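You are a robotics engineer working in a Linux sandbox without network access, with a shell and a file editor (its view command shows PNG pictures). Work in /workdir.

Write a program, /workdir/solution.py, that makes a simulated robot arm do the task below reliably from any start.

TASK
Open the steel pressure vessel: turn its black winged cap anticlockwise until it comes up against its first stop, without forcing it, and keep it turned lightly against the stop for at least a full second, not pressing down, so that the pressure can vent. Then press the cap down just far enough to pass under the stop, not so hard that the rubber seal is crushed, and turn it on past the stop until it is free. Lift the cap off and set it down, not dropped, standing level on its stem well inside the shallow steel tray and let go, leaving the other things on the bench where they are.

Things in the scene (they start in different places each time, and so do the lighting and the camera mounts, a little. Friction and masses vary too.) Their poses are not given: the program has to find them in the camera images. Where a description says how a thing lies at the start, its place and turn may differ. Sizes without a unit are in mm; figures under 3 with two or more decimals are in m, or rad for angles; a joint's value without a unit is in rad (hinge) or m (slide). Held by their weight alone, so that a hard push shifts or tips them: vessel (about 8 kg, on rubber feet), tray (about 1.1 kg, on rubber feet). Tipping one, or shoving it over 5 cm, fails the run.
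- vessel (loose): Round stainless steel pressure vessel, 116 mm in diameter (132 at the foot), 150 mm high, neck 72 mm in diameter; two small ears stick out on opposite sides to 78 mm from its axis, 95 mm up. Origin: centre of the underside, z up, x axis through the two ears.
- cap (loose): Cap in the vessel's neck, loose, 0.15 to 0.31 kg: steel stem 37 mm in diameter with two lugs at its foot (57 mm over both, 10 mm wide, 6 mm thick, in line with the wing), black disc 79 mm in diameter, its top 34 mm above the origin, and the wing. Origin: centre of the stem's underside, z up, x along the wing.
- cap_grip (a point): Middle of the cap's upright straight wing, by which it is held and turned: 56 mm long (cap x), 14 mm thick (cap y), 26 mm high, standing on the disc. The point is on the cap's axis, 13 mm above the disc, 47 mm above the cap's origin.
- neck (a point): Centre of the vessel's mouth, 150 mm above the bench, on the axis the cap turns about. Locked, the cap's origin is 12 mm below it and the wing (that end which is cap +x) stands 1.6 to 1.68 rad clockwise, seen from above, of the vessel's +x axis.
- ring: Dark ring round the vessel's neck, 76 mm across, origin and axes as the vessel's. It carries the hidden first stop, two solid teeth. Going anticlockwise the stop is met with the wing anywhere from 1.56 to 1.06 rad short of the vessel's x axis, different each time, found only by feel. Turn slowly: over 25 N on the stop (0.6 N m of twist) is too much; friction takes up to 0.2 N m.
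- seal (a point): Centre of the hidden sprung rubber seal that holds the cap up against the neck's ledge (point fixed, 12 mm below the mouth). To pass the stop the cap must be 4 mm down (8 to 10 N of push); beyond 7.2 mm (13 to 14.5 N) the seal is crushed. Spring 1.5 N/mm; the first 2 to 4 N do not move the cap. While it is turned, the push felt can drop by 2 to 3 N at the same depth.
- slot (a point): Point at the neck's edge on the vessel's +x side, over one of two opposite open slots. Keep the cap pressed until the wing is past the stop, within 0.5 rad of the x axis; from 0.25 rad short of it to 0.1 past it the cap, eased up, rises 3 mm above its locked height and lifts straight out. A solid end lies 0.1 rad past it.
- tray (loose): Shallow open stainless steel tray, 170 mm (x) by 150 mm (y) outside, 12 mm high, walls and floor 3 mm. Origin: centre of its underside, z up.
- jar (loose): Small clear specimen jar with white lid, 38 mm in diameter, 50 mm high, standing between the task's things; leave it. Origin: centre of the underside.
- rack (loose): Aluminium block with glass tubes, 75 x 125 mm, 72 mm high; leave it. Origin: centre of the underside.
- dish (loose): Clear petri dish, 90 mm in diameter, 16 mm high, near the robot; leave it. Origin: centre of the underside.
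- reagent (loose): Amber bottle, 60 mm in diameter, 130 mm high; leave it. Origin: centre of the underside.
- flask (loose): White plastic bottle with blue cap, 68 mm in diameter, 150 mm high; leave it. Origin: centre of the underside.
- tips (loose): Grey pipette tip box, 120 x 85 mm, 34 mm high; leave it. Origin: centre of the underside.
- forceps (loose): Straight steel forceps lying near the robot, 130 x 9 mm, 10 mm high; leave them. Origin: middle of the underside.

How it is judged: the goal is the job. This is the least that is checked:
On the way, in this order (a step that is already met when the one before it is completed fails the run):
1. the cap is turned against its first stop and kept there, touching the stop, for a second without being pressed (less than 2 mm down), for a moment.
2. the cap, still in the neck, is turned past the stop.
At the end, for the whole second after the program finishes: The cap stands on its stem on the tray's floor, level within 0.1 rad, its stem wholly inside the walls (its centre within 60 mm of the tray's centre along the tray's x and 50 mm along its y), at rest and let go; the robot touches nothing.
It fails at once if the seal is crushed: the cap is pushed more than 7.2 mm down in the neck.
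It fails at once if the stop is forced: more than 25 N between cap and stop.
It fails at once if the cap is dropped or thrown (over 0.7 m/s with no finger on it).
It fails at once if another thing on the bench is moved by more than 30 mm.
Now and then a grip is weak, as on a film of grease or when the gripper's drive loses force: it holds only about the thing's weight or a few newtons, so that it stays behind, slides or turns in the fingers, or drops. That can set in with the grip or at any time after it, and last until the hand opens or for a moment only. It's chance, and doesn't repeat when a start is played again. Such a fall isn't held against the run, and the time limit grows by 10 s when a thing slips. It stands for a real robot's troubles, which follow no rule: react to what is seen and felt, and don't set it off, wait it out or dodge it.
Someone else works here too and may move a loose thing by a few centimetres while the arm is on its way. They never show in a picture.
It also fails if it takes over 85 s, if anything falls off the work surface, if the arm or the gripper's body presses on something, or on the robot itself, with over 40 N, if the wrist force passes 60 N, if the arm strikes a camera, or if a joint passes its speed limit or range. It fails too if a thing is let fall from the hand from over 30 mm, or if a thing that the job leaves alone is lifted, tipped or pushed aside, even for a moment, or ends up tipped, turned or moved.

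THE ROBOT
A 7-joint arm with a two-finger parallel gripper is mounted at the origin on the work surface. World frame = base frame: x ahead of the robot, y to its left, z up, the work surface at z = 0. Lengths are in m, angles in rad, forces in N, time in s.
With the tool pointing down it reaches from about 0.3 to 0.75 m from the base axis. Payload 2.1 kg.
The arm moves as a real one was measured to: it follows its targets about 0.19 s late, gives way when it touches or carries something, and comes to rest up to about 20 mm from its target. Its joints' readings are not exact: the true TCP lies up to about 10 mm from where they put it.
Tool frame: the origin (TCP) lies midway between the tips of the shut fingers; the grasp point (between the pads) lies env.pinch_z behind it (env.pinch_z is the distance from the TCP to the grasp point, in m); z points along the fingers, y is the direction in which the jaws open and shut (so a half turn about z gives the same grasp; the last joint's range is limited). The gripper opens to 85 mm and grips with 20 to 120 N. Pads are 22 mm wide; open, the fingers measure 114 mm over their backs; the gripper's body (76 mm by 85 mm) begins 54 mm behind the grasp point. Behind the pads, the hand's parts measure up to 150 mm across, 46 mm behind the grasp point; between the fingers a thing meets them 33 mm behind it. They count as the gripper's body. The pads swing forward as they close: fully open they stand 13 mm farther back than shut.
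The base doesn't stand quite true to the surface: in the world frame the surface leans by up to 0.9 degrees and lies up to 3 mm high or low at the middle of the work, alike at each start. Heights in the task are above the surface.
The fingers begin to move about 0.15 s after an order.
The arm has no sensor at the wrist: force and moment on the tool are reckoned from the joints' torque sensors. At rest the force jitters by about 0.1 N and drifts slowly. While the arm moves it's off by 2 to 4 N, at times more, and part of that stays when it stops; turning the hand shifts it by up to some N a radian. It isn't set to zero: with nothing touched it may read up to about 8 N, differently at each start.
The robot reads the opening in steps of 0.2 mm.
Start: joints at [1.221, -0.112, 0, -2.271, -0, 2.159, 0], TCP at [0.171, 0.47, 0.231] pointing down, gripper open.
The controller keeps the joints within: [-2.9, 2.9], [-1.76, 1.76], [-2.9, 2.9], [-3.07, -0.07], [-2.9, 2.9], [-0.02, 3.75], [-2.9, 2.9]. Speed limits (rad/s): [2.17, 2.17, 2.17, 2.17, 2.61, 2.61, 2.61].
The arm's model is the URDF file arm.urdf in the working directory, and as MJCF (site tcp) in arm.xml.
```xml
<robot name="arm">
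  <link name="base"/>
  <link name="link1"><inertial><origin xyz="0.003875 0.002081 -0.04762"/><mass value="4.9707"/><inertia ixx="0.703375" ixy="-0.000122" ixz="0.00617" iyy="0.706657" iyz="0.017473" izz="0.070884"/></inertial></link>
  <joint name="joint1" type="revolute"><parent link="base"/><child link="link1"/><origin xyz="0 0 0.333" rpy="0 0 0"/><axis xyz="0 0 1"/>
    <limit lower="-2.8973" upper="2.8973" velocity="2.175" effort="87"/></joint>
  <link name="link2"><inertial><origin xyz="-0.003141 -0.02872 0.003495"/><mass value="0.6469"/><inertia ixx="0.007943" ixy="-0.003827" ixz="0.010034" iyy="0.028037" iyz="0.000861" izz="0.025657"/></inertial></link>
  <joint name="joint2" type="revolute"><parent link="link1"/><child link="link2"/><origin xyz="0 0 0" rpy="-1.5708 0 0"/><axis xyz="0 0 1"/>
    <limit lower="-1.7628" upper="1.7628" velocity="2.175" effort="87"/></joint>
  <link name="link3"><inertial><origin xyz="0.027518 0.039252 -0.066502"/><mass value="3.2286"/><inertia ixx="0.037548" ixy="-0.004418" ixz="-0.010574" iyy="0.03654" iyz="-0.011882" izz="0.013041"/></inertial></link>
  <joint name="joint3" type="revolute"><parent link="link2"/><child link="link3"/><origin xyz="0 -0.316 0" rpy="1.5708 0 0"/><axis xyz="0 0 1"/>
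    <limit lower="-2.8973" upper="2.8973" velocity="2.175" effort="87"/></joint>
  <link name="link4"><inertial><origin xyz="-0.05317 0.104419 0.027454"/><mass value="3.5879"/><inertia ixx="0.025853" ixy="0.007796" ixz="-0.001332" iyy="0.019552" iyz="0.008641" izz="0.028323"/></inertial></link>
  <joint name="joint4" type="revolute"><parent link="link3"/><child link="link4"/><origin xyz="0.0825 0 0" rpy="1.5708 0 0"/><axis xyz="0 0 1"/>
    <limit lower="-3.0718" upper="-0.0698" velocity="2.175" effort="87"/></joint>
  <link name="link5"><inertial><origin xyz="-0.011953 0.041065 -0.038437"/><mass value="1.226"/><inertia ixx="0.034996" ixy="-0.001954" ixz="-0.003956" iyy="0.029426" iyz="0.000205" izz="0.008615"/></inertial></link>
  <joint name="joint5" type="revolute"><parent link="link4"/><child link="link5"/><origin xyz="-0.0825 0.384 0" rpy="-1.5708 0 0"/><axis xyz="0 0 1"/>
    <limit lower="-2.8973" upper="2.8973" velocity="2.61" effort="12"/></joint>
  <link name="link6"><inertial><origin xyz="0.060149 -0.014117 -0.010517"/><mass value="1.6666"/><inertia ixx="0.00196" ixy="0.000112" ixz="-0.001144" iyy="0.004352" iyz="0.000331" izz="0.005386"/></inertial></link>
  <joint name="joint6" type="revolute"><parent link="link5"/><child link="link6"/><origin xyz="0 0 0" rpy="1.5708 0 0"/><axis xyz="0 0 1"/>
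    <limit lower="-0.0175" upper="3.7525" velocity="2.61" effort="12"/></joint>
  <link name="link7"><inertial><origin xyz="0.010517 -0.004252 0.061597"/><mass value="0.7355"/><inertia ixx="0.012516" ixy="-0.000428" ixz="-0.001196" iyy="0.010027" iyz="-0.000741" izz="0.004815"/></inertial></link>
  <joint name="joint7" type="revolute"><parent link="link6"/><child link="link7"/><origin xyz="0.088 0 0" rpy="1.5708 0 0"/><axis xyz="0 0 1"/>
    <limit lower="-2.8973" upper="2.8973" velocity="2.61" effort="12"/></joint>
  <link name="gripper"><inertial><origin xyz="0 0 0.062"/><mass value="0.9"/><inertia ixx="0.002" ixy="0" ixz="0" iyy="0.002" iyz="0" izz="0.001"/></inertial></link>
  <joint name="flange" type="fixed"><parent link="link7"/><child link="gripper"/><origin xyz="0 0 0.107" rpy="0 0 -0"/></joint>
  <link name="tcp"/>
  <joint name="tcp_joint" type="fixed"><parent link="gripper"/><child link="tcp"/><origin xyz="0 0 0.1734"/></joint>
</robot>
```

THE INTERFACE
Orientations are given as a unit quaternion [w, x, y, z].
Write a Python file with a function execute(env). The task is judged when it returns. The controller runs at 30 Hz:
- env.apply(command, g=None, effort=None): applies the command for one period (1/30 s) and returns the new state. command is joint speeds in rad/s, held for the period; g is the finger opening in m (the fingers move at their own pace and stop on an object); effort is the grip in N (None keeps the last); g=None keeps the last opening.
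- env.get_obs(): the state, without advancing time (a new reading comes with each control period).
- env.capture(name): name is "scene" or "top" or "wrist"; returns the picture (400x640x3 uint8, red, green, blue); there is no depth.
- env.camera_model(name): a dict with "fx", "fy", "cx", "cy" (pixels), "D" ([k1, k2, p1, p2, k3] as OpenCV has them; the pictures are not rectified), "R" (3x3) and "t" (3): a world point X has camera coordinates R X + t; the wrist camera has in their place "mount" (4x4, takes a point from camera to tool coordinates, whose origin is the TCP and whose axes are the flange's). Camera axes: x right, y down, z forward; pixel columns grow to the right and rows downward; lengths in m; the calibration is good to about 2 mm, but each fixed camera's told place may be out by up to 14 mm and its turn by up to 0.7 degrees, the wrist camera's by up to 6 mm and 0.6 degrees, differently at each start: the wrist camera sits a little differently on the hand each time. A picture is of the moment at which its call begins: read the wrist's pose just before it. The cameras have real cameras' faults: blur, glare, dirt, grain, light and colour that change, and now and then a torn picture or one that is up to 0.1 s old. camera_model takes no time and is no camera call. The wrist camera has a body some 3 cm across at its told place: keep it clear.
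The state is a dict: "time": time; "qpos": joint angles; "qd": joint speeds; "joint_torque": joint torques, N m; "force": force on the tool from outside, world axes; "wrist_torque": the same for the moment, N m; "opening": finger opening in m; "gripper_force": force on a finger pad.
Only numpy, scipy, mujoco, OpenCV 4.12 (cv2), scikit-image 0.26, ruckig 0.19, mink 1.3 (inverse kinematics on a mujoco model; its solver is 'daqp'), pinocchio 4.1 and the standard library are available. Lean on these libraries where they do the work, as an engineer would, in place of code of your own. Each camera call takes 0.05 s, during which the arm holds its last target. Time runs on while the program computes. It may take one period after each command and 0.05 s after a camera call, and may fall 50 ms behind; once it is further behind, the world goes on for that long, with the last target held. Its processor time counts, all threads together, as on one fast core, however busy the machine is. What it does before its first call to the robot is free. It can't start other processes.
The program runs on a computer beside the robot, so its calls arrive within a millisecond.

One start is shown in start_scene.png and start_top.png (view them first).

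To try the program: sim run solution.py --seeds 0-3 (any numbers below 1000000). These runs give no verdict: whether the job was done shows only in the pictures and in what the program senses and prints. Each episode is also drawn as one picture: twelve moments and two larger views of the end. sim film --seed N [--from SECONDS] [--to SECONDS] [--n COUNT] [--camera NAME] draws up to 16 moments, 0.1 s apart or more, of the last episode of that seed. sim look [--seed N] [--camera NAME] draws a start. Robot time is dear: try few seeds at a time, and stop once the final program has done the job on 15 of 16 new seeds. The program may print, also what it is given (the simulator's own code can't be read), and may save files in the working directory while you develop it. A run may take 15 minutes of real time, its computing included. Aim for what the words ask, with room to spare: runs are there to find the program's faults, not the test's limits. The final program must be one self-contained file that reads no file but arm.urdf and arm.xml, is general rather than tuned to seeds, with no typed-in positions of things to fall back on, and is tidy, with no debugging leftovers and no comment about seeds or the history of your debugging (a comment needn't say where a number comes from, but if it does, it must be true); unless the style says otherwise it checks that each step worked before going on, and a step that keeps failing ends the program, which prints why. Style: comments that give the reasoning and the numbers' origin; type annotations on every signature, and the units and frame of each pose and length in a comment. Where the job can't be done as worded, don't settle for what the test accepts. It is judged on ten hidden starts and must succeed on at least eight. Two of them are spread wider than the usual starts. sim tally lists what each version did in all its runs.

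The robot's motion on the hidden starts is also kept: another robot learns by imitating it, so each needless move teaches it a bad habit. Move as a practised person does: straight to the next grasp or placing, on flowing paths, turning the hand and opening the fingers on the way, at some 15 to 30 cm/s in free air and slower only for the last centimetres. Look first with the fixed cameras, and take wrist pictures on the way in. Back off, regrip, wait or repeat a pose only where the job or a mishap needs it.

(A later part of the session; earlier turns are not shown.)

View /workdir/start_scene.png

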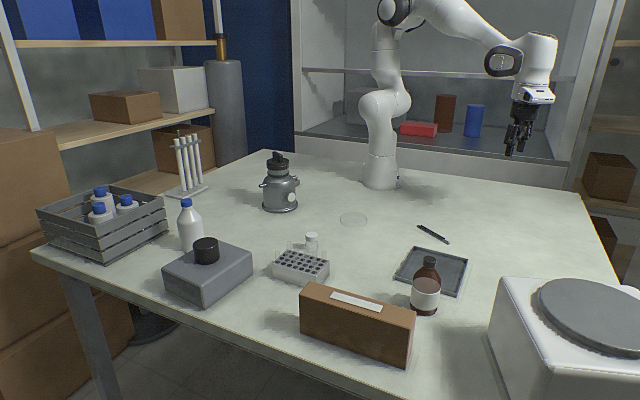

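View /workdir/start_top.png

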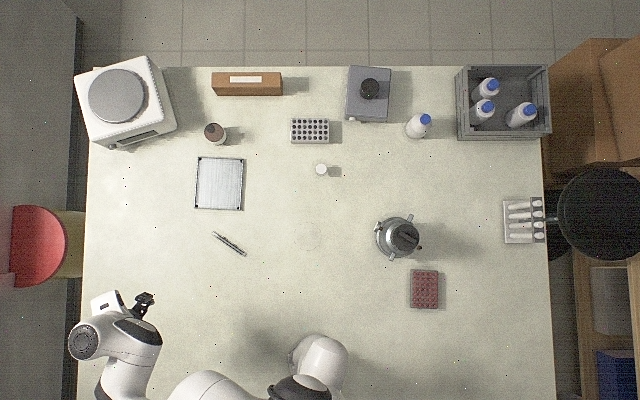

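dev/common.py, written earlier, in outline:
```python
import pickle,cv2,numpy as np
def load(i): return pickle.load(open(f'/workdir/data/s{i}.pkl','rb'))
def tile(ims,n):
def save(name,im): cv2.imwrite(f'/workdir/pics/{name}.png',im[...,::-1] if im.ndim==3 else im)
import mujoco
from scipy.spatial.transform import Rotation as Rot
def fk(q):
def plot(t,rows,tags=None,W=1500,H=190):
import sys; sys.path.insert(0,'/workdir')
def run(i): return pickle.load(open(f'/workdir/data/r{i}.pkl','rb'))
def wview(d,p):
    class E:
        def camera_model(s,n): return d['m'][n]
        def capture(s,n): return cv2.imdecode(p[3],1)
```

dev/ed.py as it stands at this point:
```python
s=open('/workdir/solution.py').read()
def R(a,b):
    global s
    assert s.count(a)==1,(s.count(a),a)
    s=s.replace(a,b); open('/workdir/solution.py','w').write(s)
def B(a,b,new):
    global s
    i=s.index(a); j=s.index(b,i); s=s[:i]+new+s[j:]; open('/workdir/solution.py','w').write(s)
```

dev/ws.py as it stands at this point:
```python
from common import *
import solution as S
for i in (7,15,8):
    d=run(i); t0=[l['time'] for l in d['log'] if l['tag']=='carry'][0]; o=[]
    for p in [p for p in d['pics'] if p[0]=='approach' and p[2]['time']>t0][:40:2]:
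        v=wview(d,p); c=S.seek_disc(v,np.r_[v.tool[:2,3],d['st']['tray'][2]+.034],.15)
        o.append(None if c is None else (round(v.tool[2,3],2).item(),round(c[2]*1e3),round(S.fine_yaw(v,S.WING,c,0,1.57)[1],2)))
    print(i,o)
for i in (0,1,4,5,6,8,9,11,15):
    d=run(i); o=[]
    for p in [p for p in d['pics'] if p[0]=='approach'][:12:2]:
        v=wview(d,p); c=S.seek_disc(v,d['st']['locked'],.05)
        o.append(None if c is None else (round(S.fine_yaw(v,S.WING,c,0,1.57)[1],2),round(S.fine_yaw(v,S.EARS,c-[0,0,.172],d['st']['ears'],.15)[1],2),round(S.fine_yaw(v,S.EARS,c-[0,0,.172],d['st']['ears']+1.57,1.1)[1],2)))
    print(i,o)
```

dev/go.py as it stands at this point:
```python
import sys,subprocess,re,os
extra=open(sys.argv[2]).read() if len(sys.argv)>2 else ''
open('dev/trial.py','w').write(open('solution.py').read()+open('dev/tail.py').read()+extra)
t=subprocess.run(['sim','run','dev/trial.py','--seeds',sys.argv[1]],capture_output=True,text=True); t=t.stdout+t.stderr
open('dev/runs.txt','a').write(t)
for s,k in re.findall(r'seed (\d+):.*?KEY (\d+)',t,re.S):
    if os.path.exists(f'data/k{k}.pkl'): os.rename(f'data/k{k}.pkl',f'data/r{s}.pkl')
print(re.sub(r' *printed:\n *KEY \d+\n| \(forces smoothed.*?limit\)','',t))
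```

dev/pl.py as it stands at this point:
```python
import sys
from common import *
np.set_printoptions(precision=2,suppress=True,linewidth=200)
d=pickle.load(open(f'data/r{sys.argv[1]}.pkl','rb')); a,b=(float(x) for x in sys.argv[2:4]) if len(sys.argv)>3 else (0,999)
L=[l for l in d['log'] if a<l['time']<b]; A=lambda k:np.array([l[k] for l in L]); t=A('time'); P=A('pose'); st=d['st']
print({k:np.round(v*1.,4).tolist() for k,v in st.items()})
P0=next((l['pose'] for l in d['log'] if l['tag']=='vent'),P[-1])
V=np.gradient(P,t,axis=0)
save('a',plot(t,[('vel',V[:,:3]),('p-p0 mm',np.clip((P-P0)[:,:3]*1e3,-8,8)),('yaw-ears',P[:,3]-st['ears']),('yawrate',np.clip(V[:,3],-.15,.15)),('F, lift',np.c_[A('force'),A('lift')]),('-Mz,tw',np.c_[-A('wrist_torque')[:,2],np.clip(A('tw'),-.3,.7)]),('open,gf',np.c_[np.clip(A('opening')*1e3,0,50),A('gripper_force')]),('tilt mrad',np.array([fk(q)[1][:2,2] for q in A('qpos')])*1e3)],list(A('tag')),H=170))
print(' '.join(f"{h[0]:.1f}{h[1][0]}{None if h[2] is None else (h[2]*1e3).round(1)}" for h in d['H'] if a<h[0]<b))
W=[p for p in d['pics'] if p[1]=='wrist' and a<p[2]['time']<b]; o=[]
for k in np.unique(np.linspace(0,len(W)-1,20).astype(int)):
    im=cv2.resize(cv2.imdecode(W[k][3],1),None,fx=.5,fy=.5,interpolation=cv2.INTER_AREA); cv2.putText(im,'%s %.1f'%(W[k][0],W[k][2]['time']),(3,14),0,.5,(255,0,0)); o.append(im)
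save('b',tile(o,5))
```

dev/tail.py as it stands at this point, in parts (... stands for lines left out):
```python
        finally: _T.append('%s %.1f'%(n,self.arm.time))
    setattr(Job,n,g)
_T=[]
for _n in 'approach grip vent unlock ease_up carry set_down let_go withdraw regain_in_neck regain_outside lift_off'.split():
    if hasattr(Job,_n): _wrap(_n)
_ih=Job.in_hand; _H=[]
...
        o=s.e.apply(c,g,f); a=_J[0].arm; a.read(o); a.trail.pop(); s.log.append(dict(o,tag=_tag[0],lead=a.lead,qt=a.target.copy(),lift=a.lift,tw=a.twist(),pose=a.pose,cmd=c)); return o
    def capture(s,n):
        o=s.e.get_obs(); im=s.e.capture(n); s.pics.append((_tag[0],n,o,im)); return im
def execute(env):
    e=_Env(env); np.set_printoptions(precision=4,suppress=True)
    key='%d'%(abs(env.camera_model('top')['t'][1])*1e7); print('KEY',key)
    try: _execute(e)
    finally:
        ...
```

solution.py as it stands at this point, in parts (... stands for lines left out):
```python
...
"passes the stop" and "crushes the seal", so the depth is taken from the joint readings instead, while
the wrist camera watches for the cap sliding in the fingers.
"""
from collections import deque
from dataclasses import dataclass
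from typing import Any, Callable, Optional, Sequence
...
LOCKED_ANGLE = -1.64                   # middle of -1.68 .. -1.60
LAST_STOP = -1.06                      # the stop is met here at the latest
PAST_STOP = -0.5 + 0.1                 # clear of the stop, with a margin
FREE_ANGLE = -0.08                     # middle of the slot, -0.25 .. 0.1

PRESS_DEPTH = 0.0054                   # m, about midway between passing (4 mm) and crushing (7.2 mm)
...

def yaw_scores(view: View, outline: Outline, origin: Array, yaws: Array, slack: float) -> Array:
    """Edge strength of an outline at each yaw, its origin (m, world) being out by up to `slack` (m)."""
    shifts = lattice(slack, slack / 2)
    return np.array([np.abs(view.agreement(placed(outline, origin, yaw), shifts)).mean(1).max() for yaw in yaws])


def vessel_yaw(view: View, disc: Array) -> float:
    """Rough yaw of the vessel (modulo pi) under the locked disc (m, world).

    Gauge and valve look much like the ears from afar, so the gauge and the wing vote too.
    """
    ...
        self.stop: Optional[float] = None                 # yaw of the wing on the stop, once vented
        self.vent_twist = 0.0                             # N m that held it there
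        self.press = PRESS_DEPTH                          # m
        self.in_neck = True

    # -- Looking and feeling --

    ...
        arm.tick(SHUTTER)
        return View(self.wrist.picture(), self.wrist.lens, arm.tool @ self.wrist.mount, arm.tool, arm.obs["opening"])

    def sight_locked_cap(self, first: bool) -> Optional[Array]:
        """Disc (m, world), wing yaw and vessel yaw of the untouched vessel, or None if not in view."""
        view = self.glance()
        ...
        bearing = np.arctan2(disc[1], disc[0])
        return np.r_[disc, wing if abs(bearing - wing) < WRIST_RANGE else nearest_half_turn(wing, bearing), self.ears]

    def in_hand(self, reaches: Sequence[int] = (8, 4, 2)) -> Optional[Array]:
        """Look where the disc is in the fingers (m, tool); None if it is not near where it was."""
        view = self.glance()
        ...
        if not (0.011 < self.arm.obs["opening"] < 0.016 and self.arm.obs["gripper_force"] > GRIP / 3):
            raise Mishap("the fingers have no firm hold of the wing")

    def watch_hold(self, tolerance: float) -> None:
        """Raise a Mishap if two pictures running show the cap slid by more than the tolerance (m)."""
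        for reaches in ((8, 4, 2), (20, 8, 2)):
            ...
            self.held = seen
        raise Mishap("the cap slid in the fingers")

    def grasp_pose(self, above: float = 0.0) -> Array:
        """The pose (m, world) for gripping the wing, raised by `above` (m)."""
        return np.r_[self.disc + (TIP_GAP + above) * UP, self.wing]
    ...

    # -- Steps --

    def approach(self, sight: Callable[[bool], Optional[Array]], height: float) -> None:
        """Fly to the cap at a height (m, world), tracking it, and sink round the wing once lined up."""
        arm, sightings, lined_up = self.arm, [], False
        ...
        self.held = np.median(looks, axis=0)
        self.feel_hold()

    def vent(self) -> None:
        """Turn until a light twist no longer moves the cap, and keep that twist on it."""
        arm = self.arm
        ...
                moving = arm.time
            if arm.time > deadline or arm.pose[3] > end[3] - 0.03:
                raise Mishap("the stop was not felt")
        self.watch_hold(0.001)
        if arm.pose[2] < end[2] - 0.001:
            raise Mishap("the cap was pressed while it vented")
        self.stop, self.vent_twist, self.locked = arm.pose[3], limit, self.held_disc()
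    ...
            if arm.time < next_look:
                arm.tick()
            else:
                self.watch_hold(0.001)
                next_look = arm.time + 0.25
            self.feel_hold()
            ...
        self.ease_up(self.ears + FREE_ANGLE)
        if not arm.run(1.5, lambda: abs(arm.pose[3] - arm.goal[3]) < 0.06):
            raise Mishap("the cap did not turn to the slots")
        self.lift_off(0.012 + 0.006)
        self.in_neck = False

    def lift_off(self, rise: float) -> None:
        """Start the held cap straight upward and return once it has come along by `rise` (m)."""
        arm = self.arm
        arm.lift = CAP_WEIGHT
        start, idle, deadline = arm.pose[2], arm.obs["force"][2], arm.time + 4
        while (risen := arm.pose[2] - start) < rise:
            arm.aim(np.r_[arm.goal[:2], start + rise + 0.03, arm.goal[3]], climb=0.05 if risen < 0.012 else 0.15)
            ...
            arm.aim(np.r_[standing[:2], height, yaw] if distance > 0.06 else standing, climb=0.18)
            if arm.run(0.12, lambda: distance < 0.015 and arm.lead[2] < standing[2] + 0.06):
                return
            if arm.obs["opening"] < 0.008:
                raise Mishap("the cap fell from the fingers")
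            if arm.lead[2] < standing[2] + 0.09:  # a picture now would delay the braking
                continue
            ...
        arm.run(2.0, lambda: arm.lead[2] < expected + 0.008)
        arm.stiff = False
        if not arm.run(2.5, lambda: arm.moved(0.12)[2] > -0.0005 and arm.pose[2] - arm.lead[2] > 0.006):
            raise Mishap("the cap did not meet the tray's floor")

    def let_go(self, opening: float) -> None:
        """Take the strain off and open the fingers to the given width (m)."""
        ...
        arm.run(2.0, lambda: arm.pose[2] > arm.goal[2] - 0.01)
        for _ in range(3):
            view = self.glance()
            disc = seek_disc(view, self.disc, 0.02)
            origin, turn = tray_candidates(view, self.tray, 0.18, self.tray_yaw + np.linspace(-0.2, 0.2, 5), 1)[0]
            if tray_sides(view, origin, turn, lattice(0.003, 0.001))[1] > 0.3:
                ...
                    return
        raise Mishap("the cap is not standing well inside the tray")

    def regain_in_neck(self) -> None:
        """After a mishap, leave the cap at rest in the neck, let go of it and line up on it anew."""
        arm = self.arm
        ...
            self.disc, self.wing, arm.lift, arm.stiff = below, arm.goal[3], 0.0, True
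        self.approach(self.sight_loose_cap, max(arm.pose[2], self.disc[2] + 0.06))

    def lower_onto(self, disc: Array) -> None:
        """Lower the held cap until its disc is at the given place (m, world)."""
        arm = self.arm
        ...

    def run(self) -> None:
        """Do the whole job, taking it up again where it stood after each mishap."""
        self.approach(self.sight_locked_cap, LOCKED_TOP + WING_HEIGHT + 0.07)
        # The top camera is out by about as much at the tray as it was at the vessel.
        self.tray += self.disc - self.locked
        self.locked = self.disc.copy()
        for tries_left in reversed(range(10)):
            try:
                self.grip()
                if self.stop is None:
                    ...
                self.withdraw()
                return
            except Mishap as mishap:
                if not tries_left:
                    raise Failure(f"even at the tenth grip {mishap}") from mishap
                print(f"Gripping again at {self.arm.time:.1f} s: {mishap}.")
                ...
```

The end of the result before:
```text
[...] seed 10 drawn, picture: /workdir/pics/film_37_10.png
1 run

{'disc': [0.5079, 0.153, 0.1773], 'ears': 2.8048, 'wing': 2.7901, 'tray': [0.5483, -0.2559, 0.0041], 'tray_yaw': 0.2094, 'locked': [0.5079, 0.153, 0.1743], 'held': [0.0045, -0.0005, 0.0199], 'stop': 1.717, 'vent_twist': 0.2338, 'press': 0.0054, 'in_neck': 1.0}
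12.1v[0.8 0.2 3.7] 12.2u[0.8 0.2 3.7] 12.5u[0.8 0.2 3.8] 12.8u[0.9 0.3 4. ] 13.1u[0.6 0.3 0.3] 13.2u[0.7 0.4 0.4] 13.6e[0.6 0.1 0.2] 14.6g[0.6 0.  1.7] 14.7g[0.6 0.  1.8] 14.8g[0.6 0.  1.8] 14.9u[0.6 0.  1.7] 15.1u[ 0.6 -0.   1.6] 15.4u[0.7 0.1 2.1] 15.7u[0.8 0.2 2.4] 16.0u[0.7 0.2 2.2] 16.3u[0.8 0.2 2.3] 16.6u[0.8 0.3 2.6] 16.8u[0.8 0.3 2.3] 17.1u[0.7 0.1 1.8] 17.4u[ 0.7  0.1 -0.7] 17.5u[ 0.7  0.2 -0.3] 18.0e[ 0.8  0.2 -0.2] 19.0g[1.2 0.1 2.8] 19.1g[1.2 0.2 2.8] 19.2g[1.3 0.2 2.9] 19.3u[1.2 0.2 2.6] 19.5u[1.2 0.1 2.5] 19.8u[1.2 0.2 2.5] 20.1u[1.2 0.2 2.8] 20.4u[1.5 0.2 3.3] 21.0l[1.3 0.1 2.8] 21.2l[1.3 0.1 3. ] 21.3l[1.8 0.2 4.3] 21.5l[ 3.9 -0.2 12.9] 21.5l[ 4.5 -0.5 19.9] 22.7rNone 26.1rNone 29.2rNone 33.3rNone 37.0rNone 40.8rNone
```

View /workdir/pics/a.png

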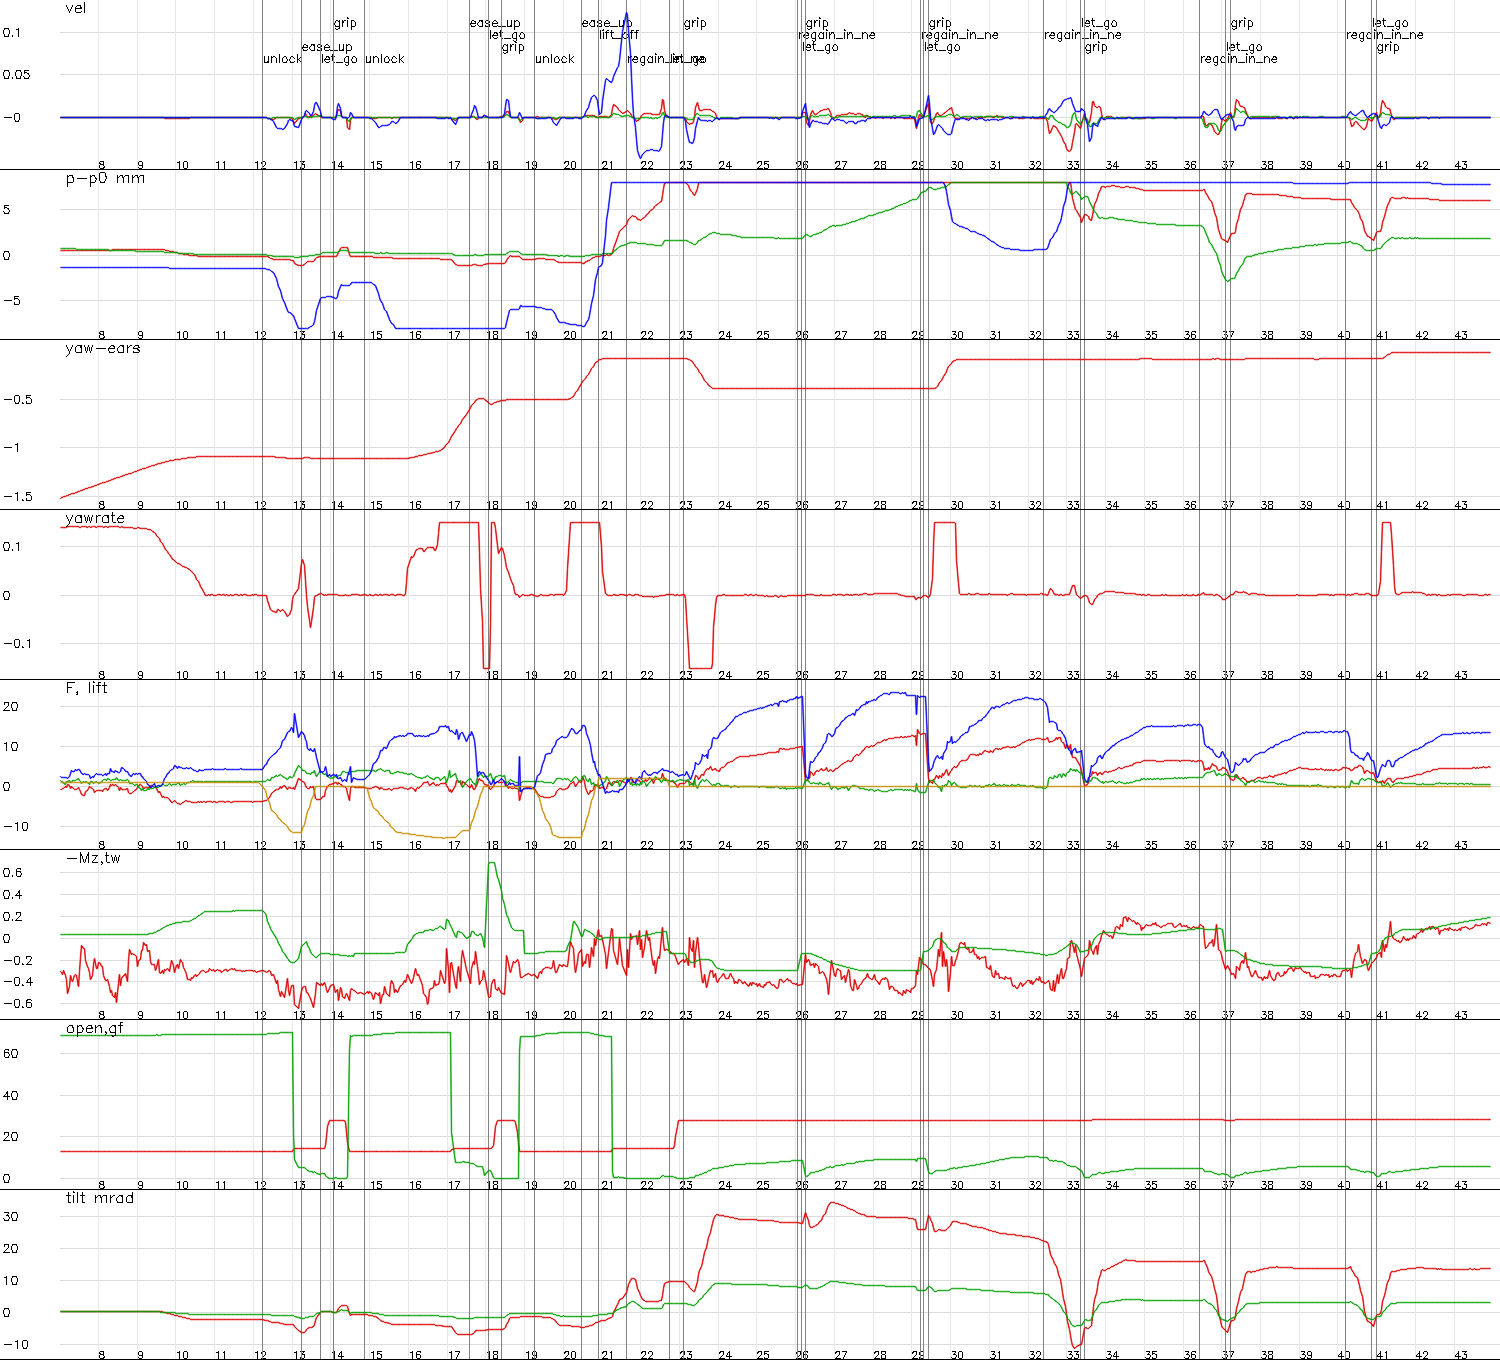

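```bash
cd /workdir; sim film --seed 10 --from 20.9 --to 24.2 --n 12 --camera wrist; cp pics/$(ls -t pics | head -1) pics/a.png;  python3 - <<'E'
import sys; sys.path.insert(0,'dev')
from common import *
d=run(10); W=[p for p in d['pics'] if p[2]['time']>21.2]
save('b',tile([cv2.imdecode(p[3],1) for p in W[1:5]+W[-6:-5]+W[-1:]],3))
E
```

View /workdir/pics/a.png

View /workdir/pics/b.png

```text
picture: /workdir/pics/part_3_10.png
```

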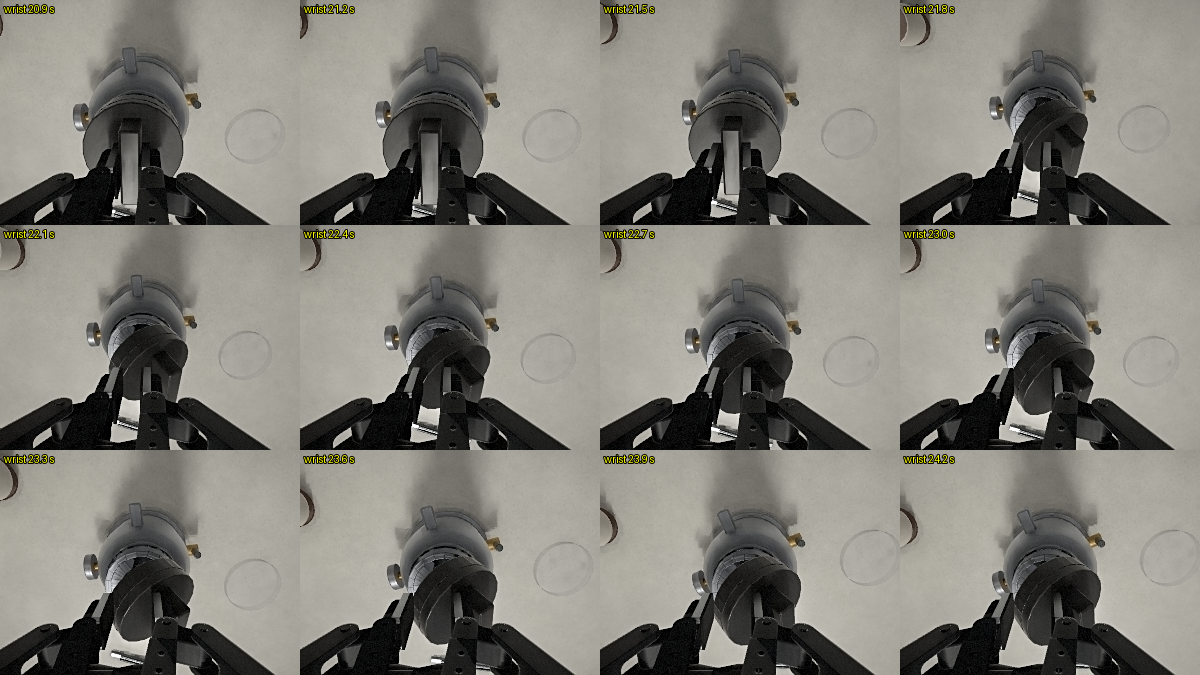

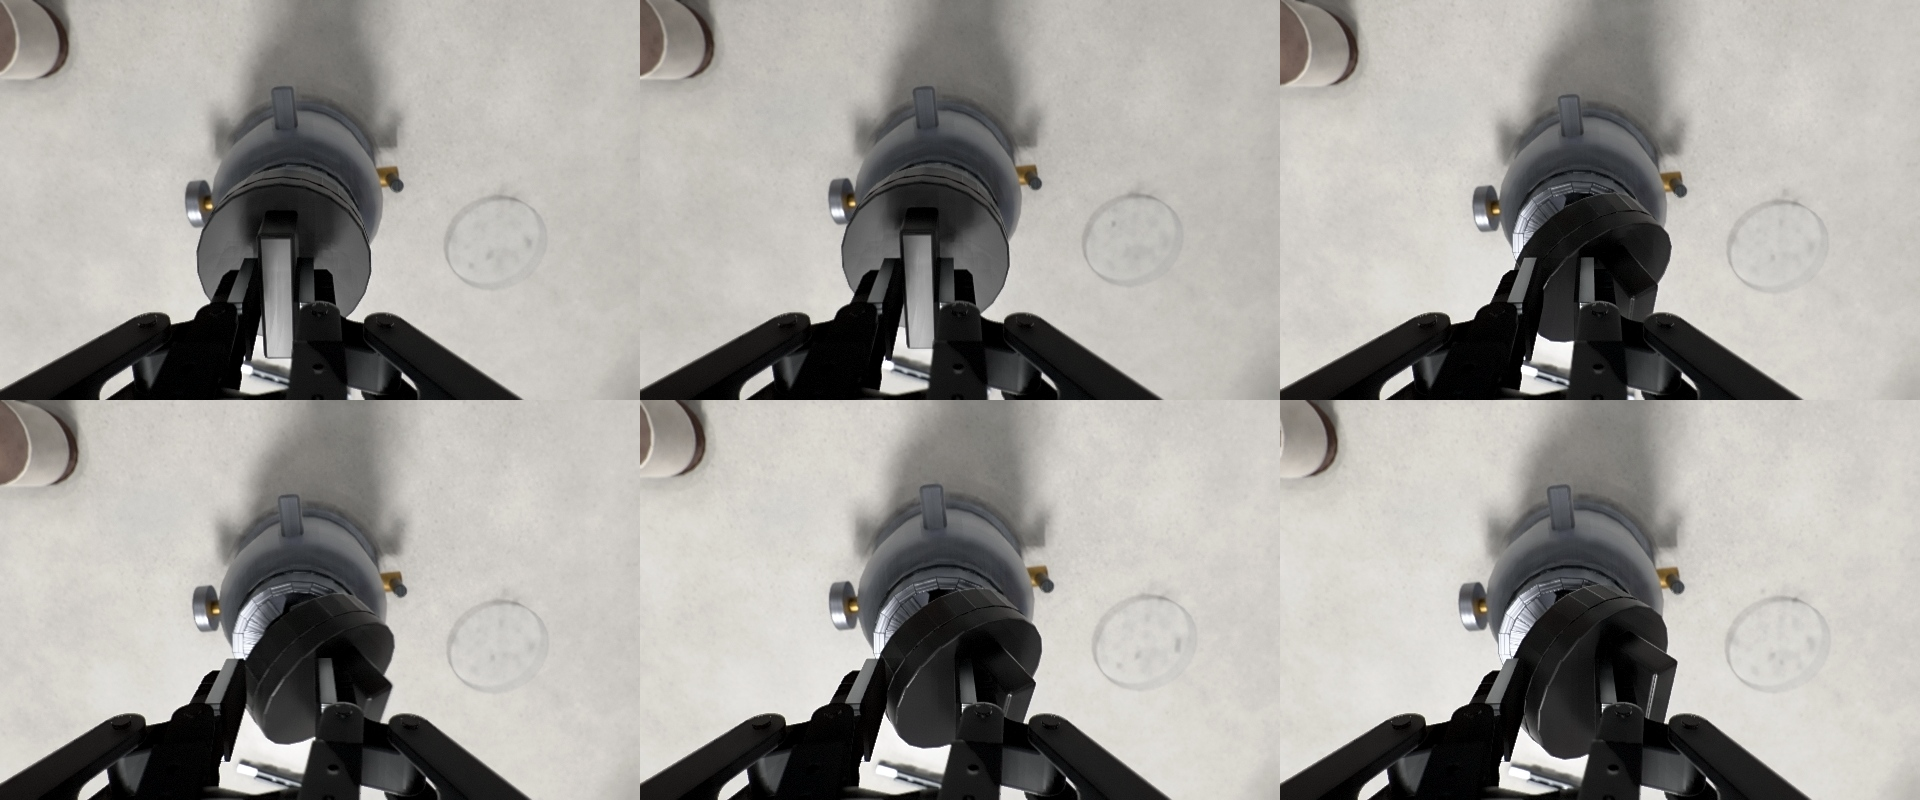

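```bash
cd /workdir; python3 - <<'E'
import sys; sys.path.insert(0,'dev')
from ed import R,B
R("from collections import deque","from collections import Counter, deque")
B("    shifts = lattice(slack, slack / 2)","\n\ndef vessel_yaw",'''    turned = join(*[placed(outline, origin, yaw) for yaw in yaws])
    strength = np.abs(view.agreement(turned, lattice(slack, slack / 2)))
    return strength.reshape(len(strength), len(yaws), -1).mean(2).max(0)
''')
B("    def sight_locked_cap","    def in_hand",'''    def sight_cap(self, span: float) -> Optional[Array]:
        """Disc (m, world), wing yaw and vessel yaw, if an upright cap is within `span` (m) of where expected."""
        view = self.glance()
        disc = seek_disc(view, self.disc, span)
        if disc is None:
            return None
        if not self.handled:  # the ears show far better than the black wing, and fix its yaw to 0.04 rad
            rough = nearest_half_turn(vessel_yaw(view, disc), self.ears)
            if abs(rough - self.ears) > 0.2:
                rough = self.choose_side(rough)
            ears = fine_yaw(view, EARS, disc - LOCKED_TOP * UP, rough, 0.06)[0]
            return np.r_[disc, ears + LOCKED_ANGLE, ears]
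        # A cap that lies upside down is round too, but it is some 20 mm higher and shows no wing.
        support = disc[2] - DISC_TOP - self.tray[2]
        wing, score = fine_yaw(view, WING, disc, self.wing, np.pi / 2)
        if score < 0.62 or min(abs(support), abs(support - MOUTH + 0.007)) > 0.013:
            return None
        bearing = np.arctan2(disc[1], disc[0])
        if not self.in_neck and abs(bearing - wing) > WRIST_RANGE:
            wing = nearest_half_turn(wing, bearing)
        return np.r_[disc, wing, self.ears]

''')
R("        self.in_neck = True\n","        self.handled, self.in_neck = False, True\n")
B("    def watch_hold","    def grasp_pose",'''    def watch_hold(self, inward: float, outward: float) -> None:
        """Raise a Mishap if two pictures running show the cap slid into or out of the hand by more (m)."""
        for reaches in ((8, 4, 2), (20, 8, 2)):
            seen = self.in_hand(reaches)
            if seen is not None and -inward < seen[2] - self.held[2] < outward:
                return
        if seen is not None:  # a spoilt picture is no sign of sliding
            self.held = seen
            raise Mishap("the cap slid in the fingers")

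    def holding(self) -> bool:
        """Whether the fingers are shut on something."""
        return self.arm.opening == 0.0 and self.arm.obs["opening"] > 0.008

''')
B("    def approach(self","    def vent(self",'''    def approach(self, height: float) -> None:
        """Fly to the cap at a height (m, world), tracking it, and sink round the wing once lined up."""
        arm, lined_up = self.arm, False
        sightings = [np.r_[self.disc, self.wing, self.ears]]
        arm.opening = OPEN
        deadline = arm.time + 6 + np.linalg.norm(arm.pose[:3] - self.disc) / 0.2
        while arm.time < deadline:
            offset = arm.pose - self.grasp_pose()
            distance = np.hypot(*offset[:2])
            agreed = len(sightings) > 3 and np.linalg.norm(sightings[-1][:2] - sightings[-2][:2]) < 0.006
            lined_up = (lined_up or agreed) and distance < 0.01 and abs(offset[3]) < 0.15
            if lined_up:
                arm.aim(self.grasp_pose(), climb=float(np.clip(1.6 * offset[2], 0.04, 0.15)))
                if offset[2] < 0.014:  # lower down the fingers hide too much of the disc
                    return
            elif distance < 0.07 and len(sightings) > 1:
                arm.aim(self.grasp_pose(WING_HEIGHT + 0.015), climb=0.12)
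            else:
                arm.aim(np.r_[self.disc[:2], height, self.wing], climb=0.08)
            arm.run(0.05)
            arm.check_free()
            if distance > 0.09:
                continue
            sighting = self.sight_cap(0.06 if len(sightings) > 3 else 0.12)
            if sighting is not None:
                sightings.append(sighting)
            if len(sightings) > 2:
                # The median of three shrugs off one stale or torn picture, yet follows a moved vessel.
                best = np.median(sightings[-3:], axis=0)
                self.disc, self.wing, self.ears = best[:3], best[3], best[4]
        raise Failure("the wrist camera got no steady sight of an upright cap")

    def grip(self) -> None:
        """Finish the descent, shut the fingers on the wing and note how the cap sits in them."""
        arm = self.arm
        arm.aim(self.grasp_pose(), climb=0.03)
        deadline = arm.time + 3
        while np.any(np.abs(arm.pose - arm.goal) > [0.002, 0.002, 0.0007, 0.015]):
            arm.tick()
            if arm.obs["gripper_force"] > 3.0 or arm.time > deadline:  # open pads feel nothing in free air
                raise Mishap("the hand did not get down round the wing")
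        arm.opening, arm.effort, self.handled = 0.0, GRIP, True
        arm.run(0.25)
        arm.stiff = False  # the fingers are about to meet the wing: from here on the cap guides the hand
        arm.run(1.0, lambda: arm.obs["opening"] < 0.016)
        arm.run(0.06)
        arm.rest_here()
        self.held = (self.disc - arm.tool[:3, 3]) @ arm.tool[:3, :3] * [1, 0, 1]
        looks = [look for look in (self.in_hand() for _ in range(3)) if look is not None]
        if looks:
            self.held = np.median(looks, axis=0)
        self.feel_hold()

''')
R("        self.watch_hold(0.001)\n        if arm.pose","        self.watch_hold(0.001, 0.001)\n        if arm.pose")
R("self.watch_hold(0.001)\n","self.watch_hold(0.001, 0.002)\n")
B("        arm.lift = CAP_WEIGHT\n","    def carry",'''        arm.lift, arm.stiff = CAP_WEIGHT, True
        start, idle, deadline = arm.pose[2], arm.obs["force"][2], arm.time + 4
        while (risen := arm.pose[2] - start) < rise:
            # Slow at first: should the cap stay behind, the hand stops while still round the wing.
            arm.aim(np.r_[arm.goal[:2], start + rise + 0.025, arm.goal[3]], climb=0.035 if risen < 0.02 else 0.15)
            self.watch_hold(0.003, 0.002)
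            arm.tick()
            self.feel_hold()
            if arm.obs["force"][2] < idle - 15 or arm.time > deadline:
                raise Mishap("the cap did not come up")

''')
R("self.lift_off(0.012 + 0.006)","self.lift_off(0.02)  # the stem's foot is 12 mm below the mouth")
R('''            if arm.obs["opening"] < 0.008:
                raise''','''            if not self.holding():
                raise''')
R('''            raise Mishap("the cap did not meet the tray's floor")
''','''            raise Mishap("the cap did not meet the tray's floor")
''')
R("disc = seek_disc(view, self.disc, 0.02)","disc = seek_disc(view, np.r_[self.disc[:2], self.tray[2] + TRAY_FLOOR + DISC_TOP], 0.02)")
B("    def regain_in_neck","    def lower_onto",'''    def recover(self) -> None:
        """After a mishap, leave the cap at rest and get the open hand back round its wing."""
        arm = self.arm
        if self.in_neck and self.holding():
            self.loosen_in_neck()
            return
        if not self.in_neck:
            below = self.held_disc() + arm.moved(0.15)[:3]  # a falling cap keeps the hand's speed
            on_vessel = np.linalg.norm((below - self.locked)[:2]) < 0.035
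            below[2] = self.tray[2] + DISC_TOP + (MOUTH if on_vessel else 0.0)
            if self.holding():
                self.lower_onto(below)
                self.let_go(OPEN)
            self.disc = below
        self.wing, arm.lift, arm.stiff, arm.opening = arm.pose[3], 0.0, True, OPEN
        height = max(arm.pose[2], self.disc[2] + 0.06)  # m, world: high enough to see the whole cap
        arm.aim(np.r_[arm.lead[:2], height, self.wing])
        arm.run(2.0, lambda: arm.pose[2] > height - 0.02)
        self.approach(height)

    def loosen_in_neck(self) -> None:
        """Unload the cap and open the fingers just enough for a fresh grip on the spot."""
        arm = self.arm
        if arm.lift < 0:
            self.ease_up(arm.pose[3] - 0.03 if arm.twist() > 0.25 else arm.lead[3])
        elif self.depth() < -SLOT_RISE or arm.lift == CAP_WEIGHT:  # on its way out: back onto the seal
            self.lower_onto(self.locked + SLOT_RISE * UP)
        seen = self.in_hand((20, 8, 2))
        if seen is not None:
            self.held = seen
        self.let_go(0.028)
        if self.wing - self.ears > SLOT_START:
            self.disc = self.locked + SLOT_RISE * UP
        wing, score = fine_yaw(self.glance(), WING, self.disc, self.wing, 0.3)
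        if score > 0.62 and abs(wing - self.wing) > 0.06:  # it has turned in the fingers
            self.wing = wing

''')
R("self.depth() < -SLOT_RISE or arm.lift == CAP_WEIGHT","arm.pose[3] - self.ears > SLOT_START")
R("FREE_ANGLE = -0.08 ","SLOT_START = -0.25\nFREE_ANGLE = -0.08 ")
R("self.approach(self.sight_locked_cap, LOCKED_TOP","self.approach(LOCKED_TOP")
R("        for tries_left in reversed(range(10)):\n","        mishaps: Counter[str] = Counter()\n        while True:\n")
B("                if not tries_left:","\n\ndef execute",'''                mishaps[str(mishap)] += 1
                if mishaps[str(mishap)] == 6 or self.arm.time > 75:
                    raise Failure(f"after {mishaps.total()} mishaps, {mishap}") from mishap
                print(f"Gripping again at {self.arm.time:.1f} s: {mishap}.")
                self.recover()
''')
E
sed -i 's/regain_in_neck regain_outside/recover/' dev/tail.py
cat > dev/ws.py <<'E'
from common import *
import solution as S,time
cv2.setNumThreads(1)
for i in (0,1,4,5,6,8,9,10,11,15):
    d=run(i); o=[]; T=0
    for p in [p for p in d['pics'] if p[0]=='approach' and p[2]['time']<7]:
        t=time.process_time(); v=wview(d,p); c=S.seek_disc(v,d['st']['locked']+[.02,-.02,-.005],.12)
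        o.append(None if c is None else round(S.fine_yaw(v,S.EARS,c-[0,0,.172],S.nearest_half_turn(S.vessel_yaw(v,c),d['st']['ears']),.06)[0]-float(d['st']['ears']),3)); T=max(T,time.process_time()-t)
    print(i,round(T,3),o)
E
python3 dev/ws.py; python3 dev/go.py 10,12 dev/inj_weak.py; python3 dev/pl.py 10 10 99
```

View /workdir/pics/a.png

```text
0 0.031 [0.022, 0.016, 0.022, 0.004, 0.01, 0.016, 0.004, 0.004, 0.004, 0.004, 0.004, 0.002]
1 0.028 [None, None, 0.018, 0.0, 0.0, None, 0.0, 0.012, 0.012, 0.0, 0.012, 0.012, 0.012, 0.018, 0.006, 0.006]
4 0.028 [0.02, 0.022, 0.026, 0.014, 0.014, 0.014, 0.014, -0.004, 0.002, -0.002, 0.056, -0.002, -0.002]
5 0.028 [None, 0.01, -0.002, -0.006, -0.006, 0.0, 0.0, -0.002, -0.002, -0.002, -0.002, -0.002, -0.002]
6 0.031 [-0.008, -0.002, 0.004, -0.002, -0.002, -0.002, 0.004, 0.004, -0.002, -0.002, 0.004, 0.004, 0.004]
8 0.029 [None, 0.004, -0.008, -0.002, -0.002, -0.002, -0.002, None, -0.002, None, None, None, None, None]
9 0.028 [-0.002, -0.002, -0.008, -0.008, -0.002, -0.002, -0.002, -0.002, -0.002, -0.002, -0.002, -0.002]
10 0.028 [0.012, 0.018, 0.018, 0.006, 0.006, 0.012, 0.012, 0.006, 0.0, 0.0, 0.0, 0.0]
11 0.028 [-0.008, -0.008, -0.014, -0.014, -0.014, -0.014, -0.014, -0.014, -0.014, -0.014, 0.004, -0.002, -0.014]
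15 0.029 [0.03, -0.004, -0.016, -0.004, -0.004, 0.002, 0.002, 0.0, 0.0, 0.0, 0.006, 0.0]
seed 10: ran (31.27 s, 0.52 s of it while the program computed)
  peaks: {'wrist_N': 11.44, 'joint_speed': 0.33}
      ! unlock 11.8 the cap slid in the fingers
    Gripping again at 11.8 s: the cap slid in the fingers.
      ! unlock 16.4 the cap slid in the fingers
    Gripping again at 16.4 s: the cap slid in the fingers.
      ! lift_off 21.1 the cap slid in the fingers
    Gripping again at 21.1 s: the cap slid in the fingers.
    The cap stands in the tray, 3 mm from its centre.
    approach 3.7 | grip 4.6 | vent 10.5 | unlock 11.8 | ease_up 12.3 | let_go 12.6 | recover 12.7 | grip 13.7 | unlock 16.4 | ease_up 16.8 | let_go 17.2 | recover 17.2 | grip 18.6 | unlock 19.9 | ease_up 20.3 | lift_off 21.1 | let_go 21.8 | recover 21.8 | grip 23.3 | unlock 23.3 | ease_up 23.7 | lift_off 24.6 | carry 27.3 | set_down 28.7 | let_go 29.0 | withdraw 29.9
seed 12: ran (29.27 s, 0.51 s of it while the program computed)
  peaks: {'wrist_N': 10.69, 'joint_speed': 0.37}
      ! unlock 10.2 the cap slid in the fingers
    Gripping again at 10.2 s: the cap slid in the fingers.
      ! lift_off 16.2 the cap slid in the fingers
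    Gripping again at 16.2 s: the cap slid in the fingers.
      ! lift_off 19.1 the cap slid in the fingers
    Gripping again at 19.1 s: the cap slid in the fingers.
    The cap stands in the tray, 4 mm from its centre.
    approach 5.4 | grip 6.4 | vent 9.2 | unlock 10.2 | ease_up 10.7 | let_go 11.0 | recover 11.0 | grip 11.8 | unlock 15.4 | ease_up 15.8 | lift_off 16.2 | let_go 16.9 | recover 17.0 | grip 17.9 | unlock 17.9 | ease_up 18.4 | lift_off 19.1 | let_go 19.9 | recover 19.9 | grip 21.4 | unlock 21.4 | ease_up 21.8 | lift_off 22.7 | carry 25.2 | set_down 26.7 | let_go 27.0 | withdraw 27.9
seed 10 drawn, picture: /workdir/pics/film_39_10.png
seed 12 drawn, picture: /workdir/pics/film_39_12.png
2 run

{'disc': [0.55, -0.2743, 0.0413], 'ears': 2.8048, 'wing': 2.1735, 'tray': [0.5483, -0.2784, 0.0043], 'tray_yaw': 0.2094, 'locked': [0.5078, 0.1529, 0.1744], 'held': [0.0036, 0.0003, 0.0036], 'stop': 1.7109, 'vent_twist': 0.2367, 'press': 0.0054, 'handled': 1.0, 'in_neck': 0.0}
10.5v[1.  0.2 5.3] 10.6u[1.  0.2 5.3] 10.9u[1.  0.2 5.1] 11.2u[1.2 0.4 5.7] 11.5u[1.2 0.4 5.5] 11.8u[1.5 0.6 0.7] 11.8u[1.4 0.5 0.4] 12.3e[1.4 0.2 0.2] 13.5g[1.6 0.3 2.2] 13.6g[1.6 0.3 2.3] 13.7g[1.6 0.3 2.4] 13.7u[1.6 0.3 2.4] 14.0u[1.5 0.3 2.3] 14.3u[1.5 0.2 2.1] 14.6u[1.6 0.3 2.4] 14.9u[1.6 0.3 2.4] 15.2u[1.5 0.2 2. ] 15.4u[1.7 0.4 2.5] 15.7u[1.5 0.2 2. ] 16.0u[1.5 0.  1.4] 16.3u[ 1.6  0.4 -0.1] 16.4u[ 1.5  0.1 -0.3] 16.9e[ 1.5  0.2 -0.4] 18.5g[1.3 0.2 3.5] 18.5g[1.4 0.2 3.5] 18.6g[1.4 0.2 3.5] 18.7u[1.4 0.2 3.5] 19.0u[1.4 0.1 3.4] 19.3u[1.4 0.2 3.4] 19.6u[1.4 0.2 3.5] 19.8u[1.3 0.1 3.6] 20.4l[1.5 0.  3.9] 20.5l[ 1.5 -0.   3.6] 20.6l[1.4 0.1 3.4] 20.7l[1.4 0.1 3.4] 20.9l[1.3 0.1 3.1] 21.0l[ 5.  -0.3 16.8] 21.1l[ 5.7 -0.7 21.8] 21.5r[ 8.6 -1.  26.6] 23.1g[3.6 0.3 3.6] 23.2g[3.6 0.3 3.6] 23.3g[3.6 0.3 3.6] 23.8l[3.6 0.3 3.6] 23.9l[3.7 0.3 3.7] 24.0l[3.6 0.3 3.6] 24.1l[3.6 0.3 3.3] 24.3l[3.6 0.4 3.5] 24.4l[3.5 0.3 3.4] 24.5l[3.5 0.4 3.3]
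```

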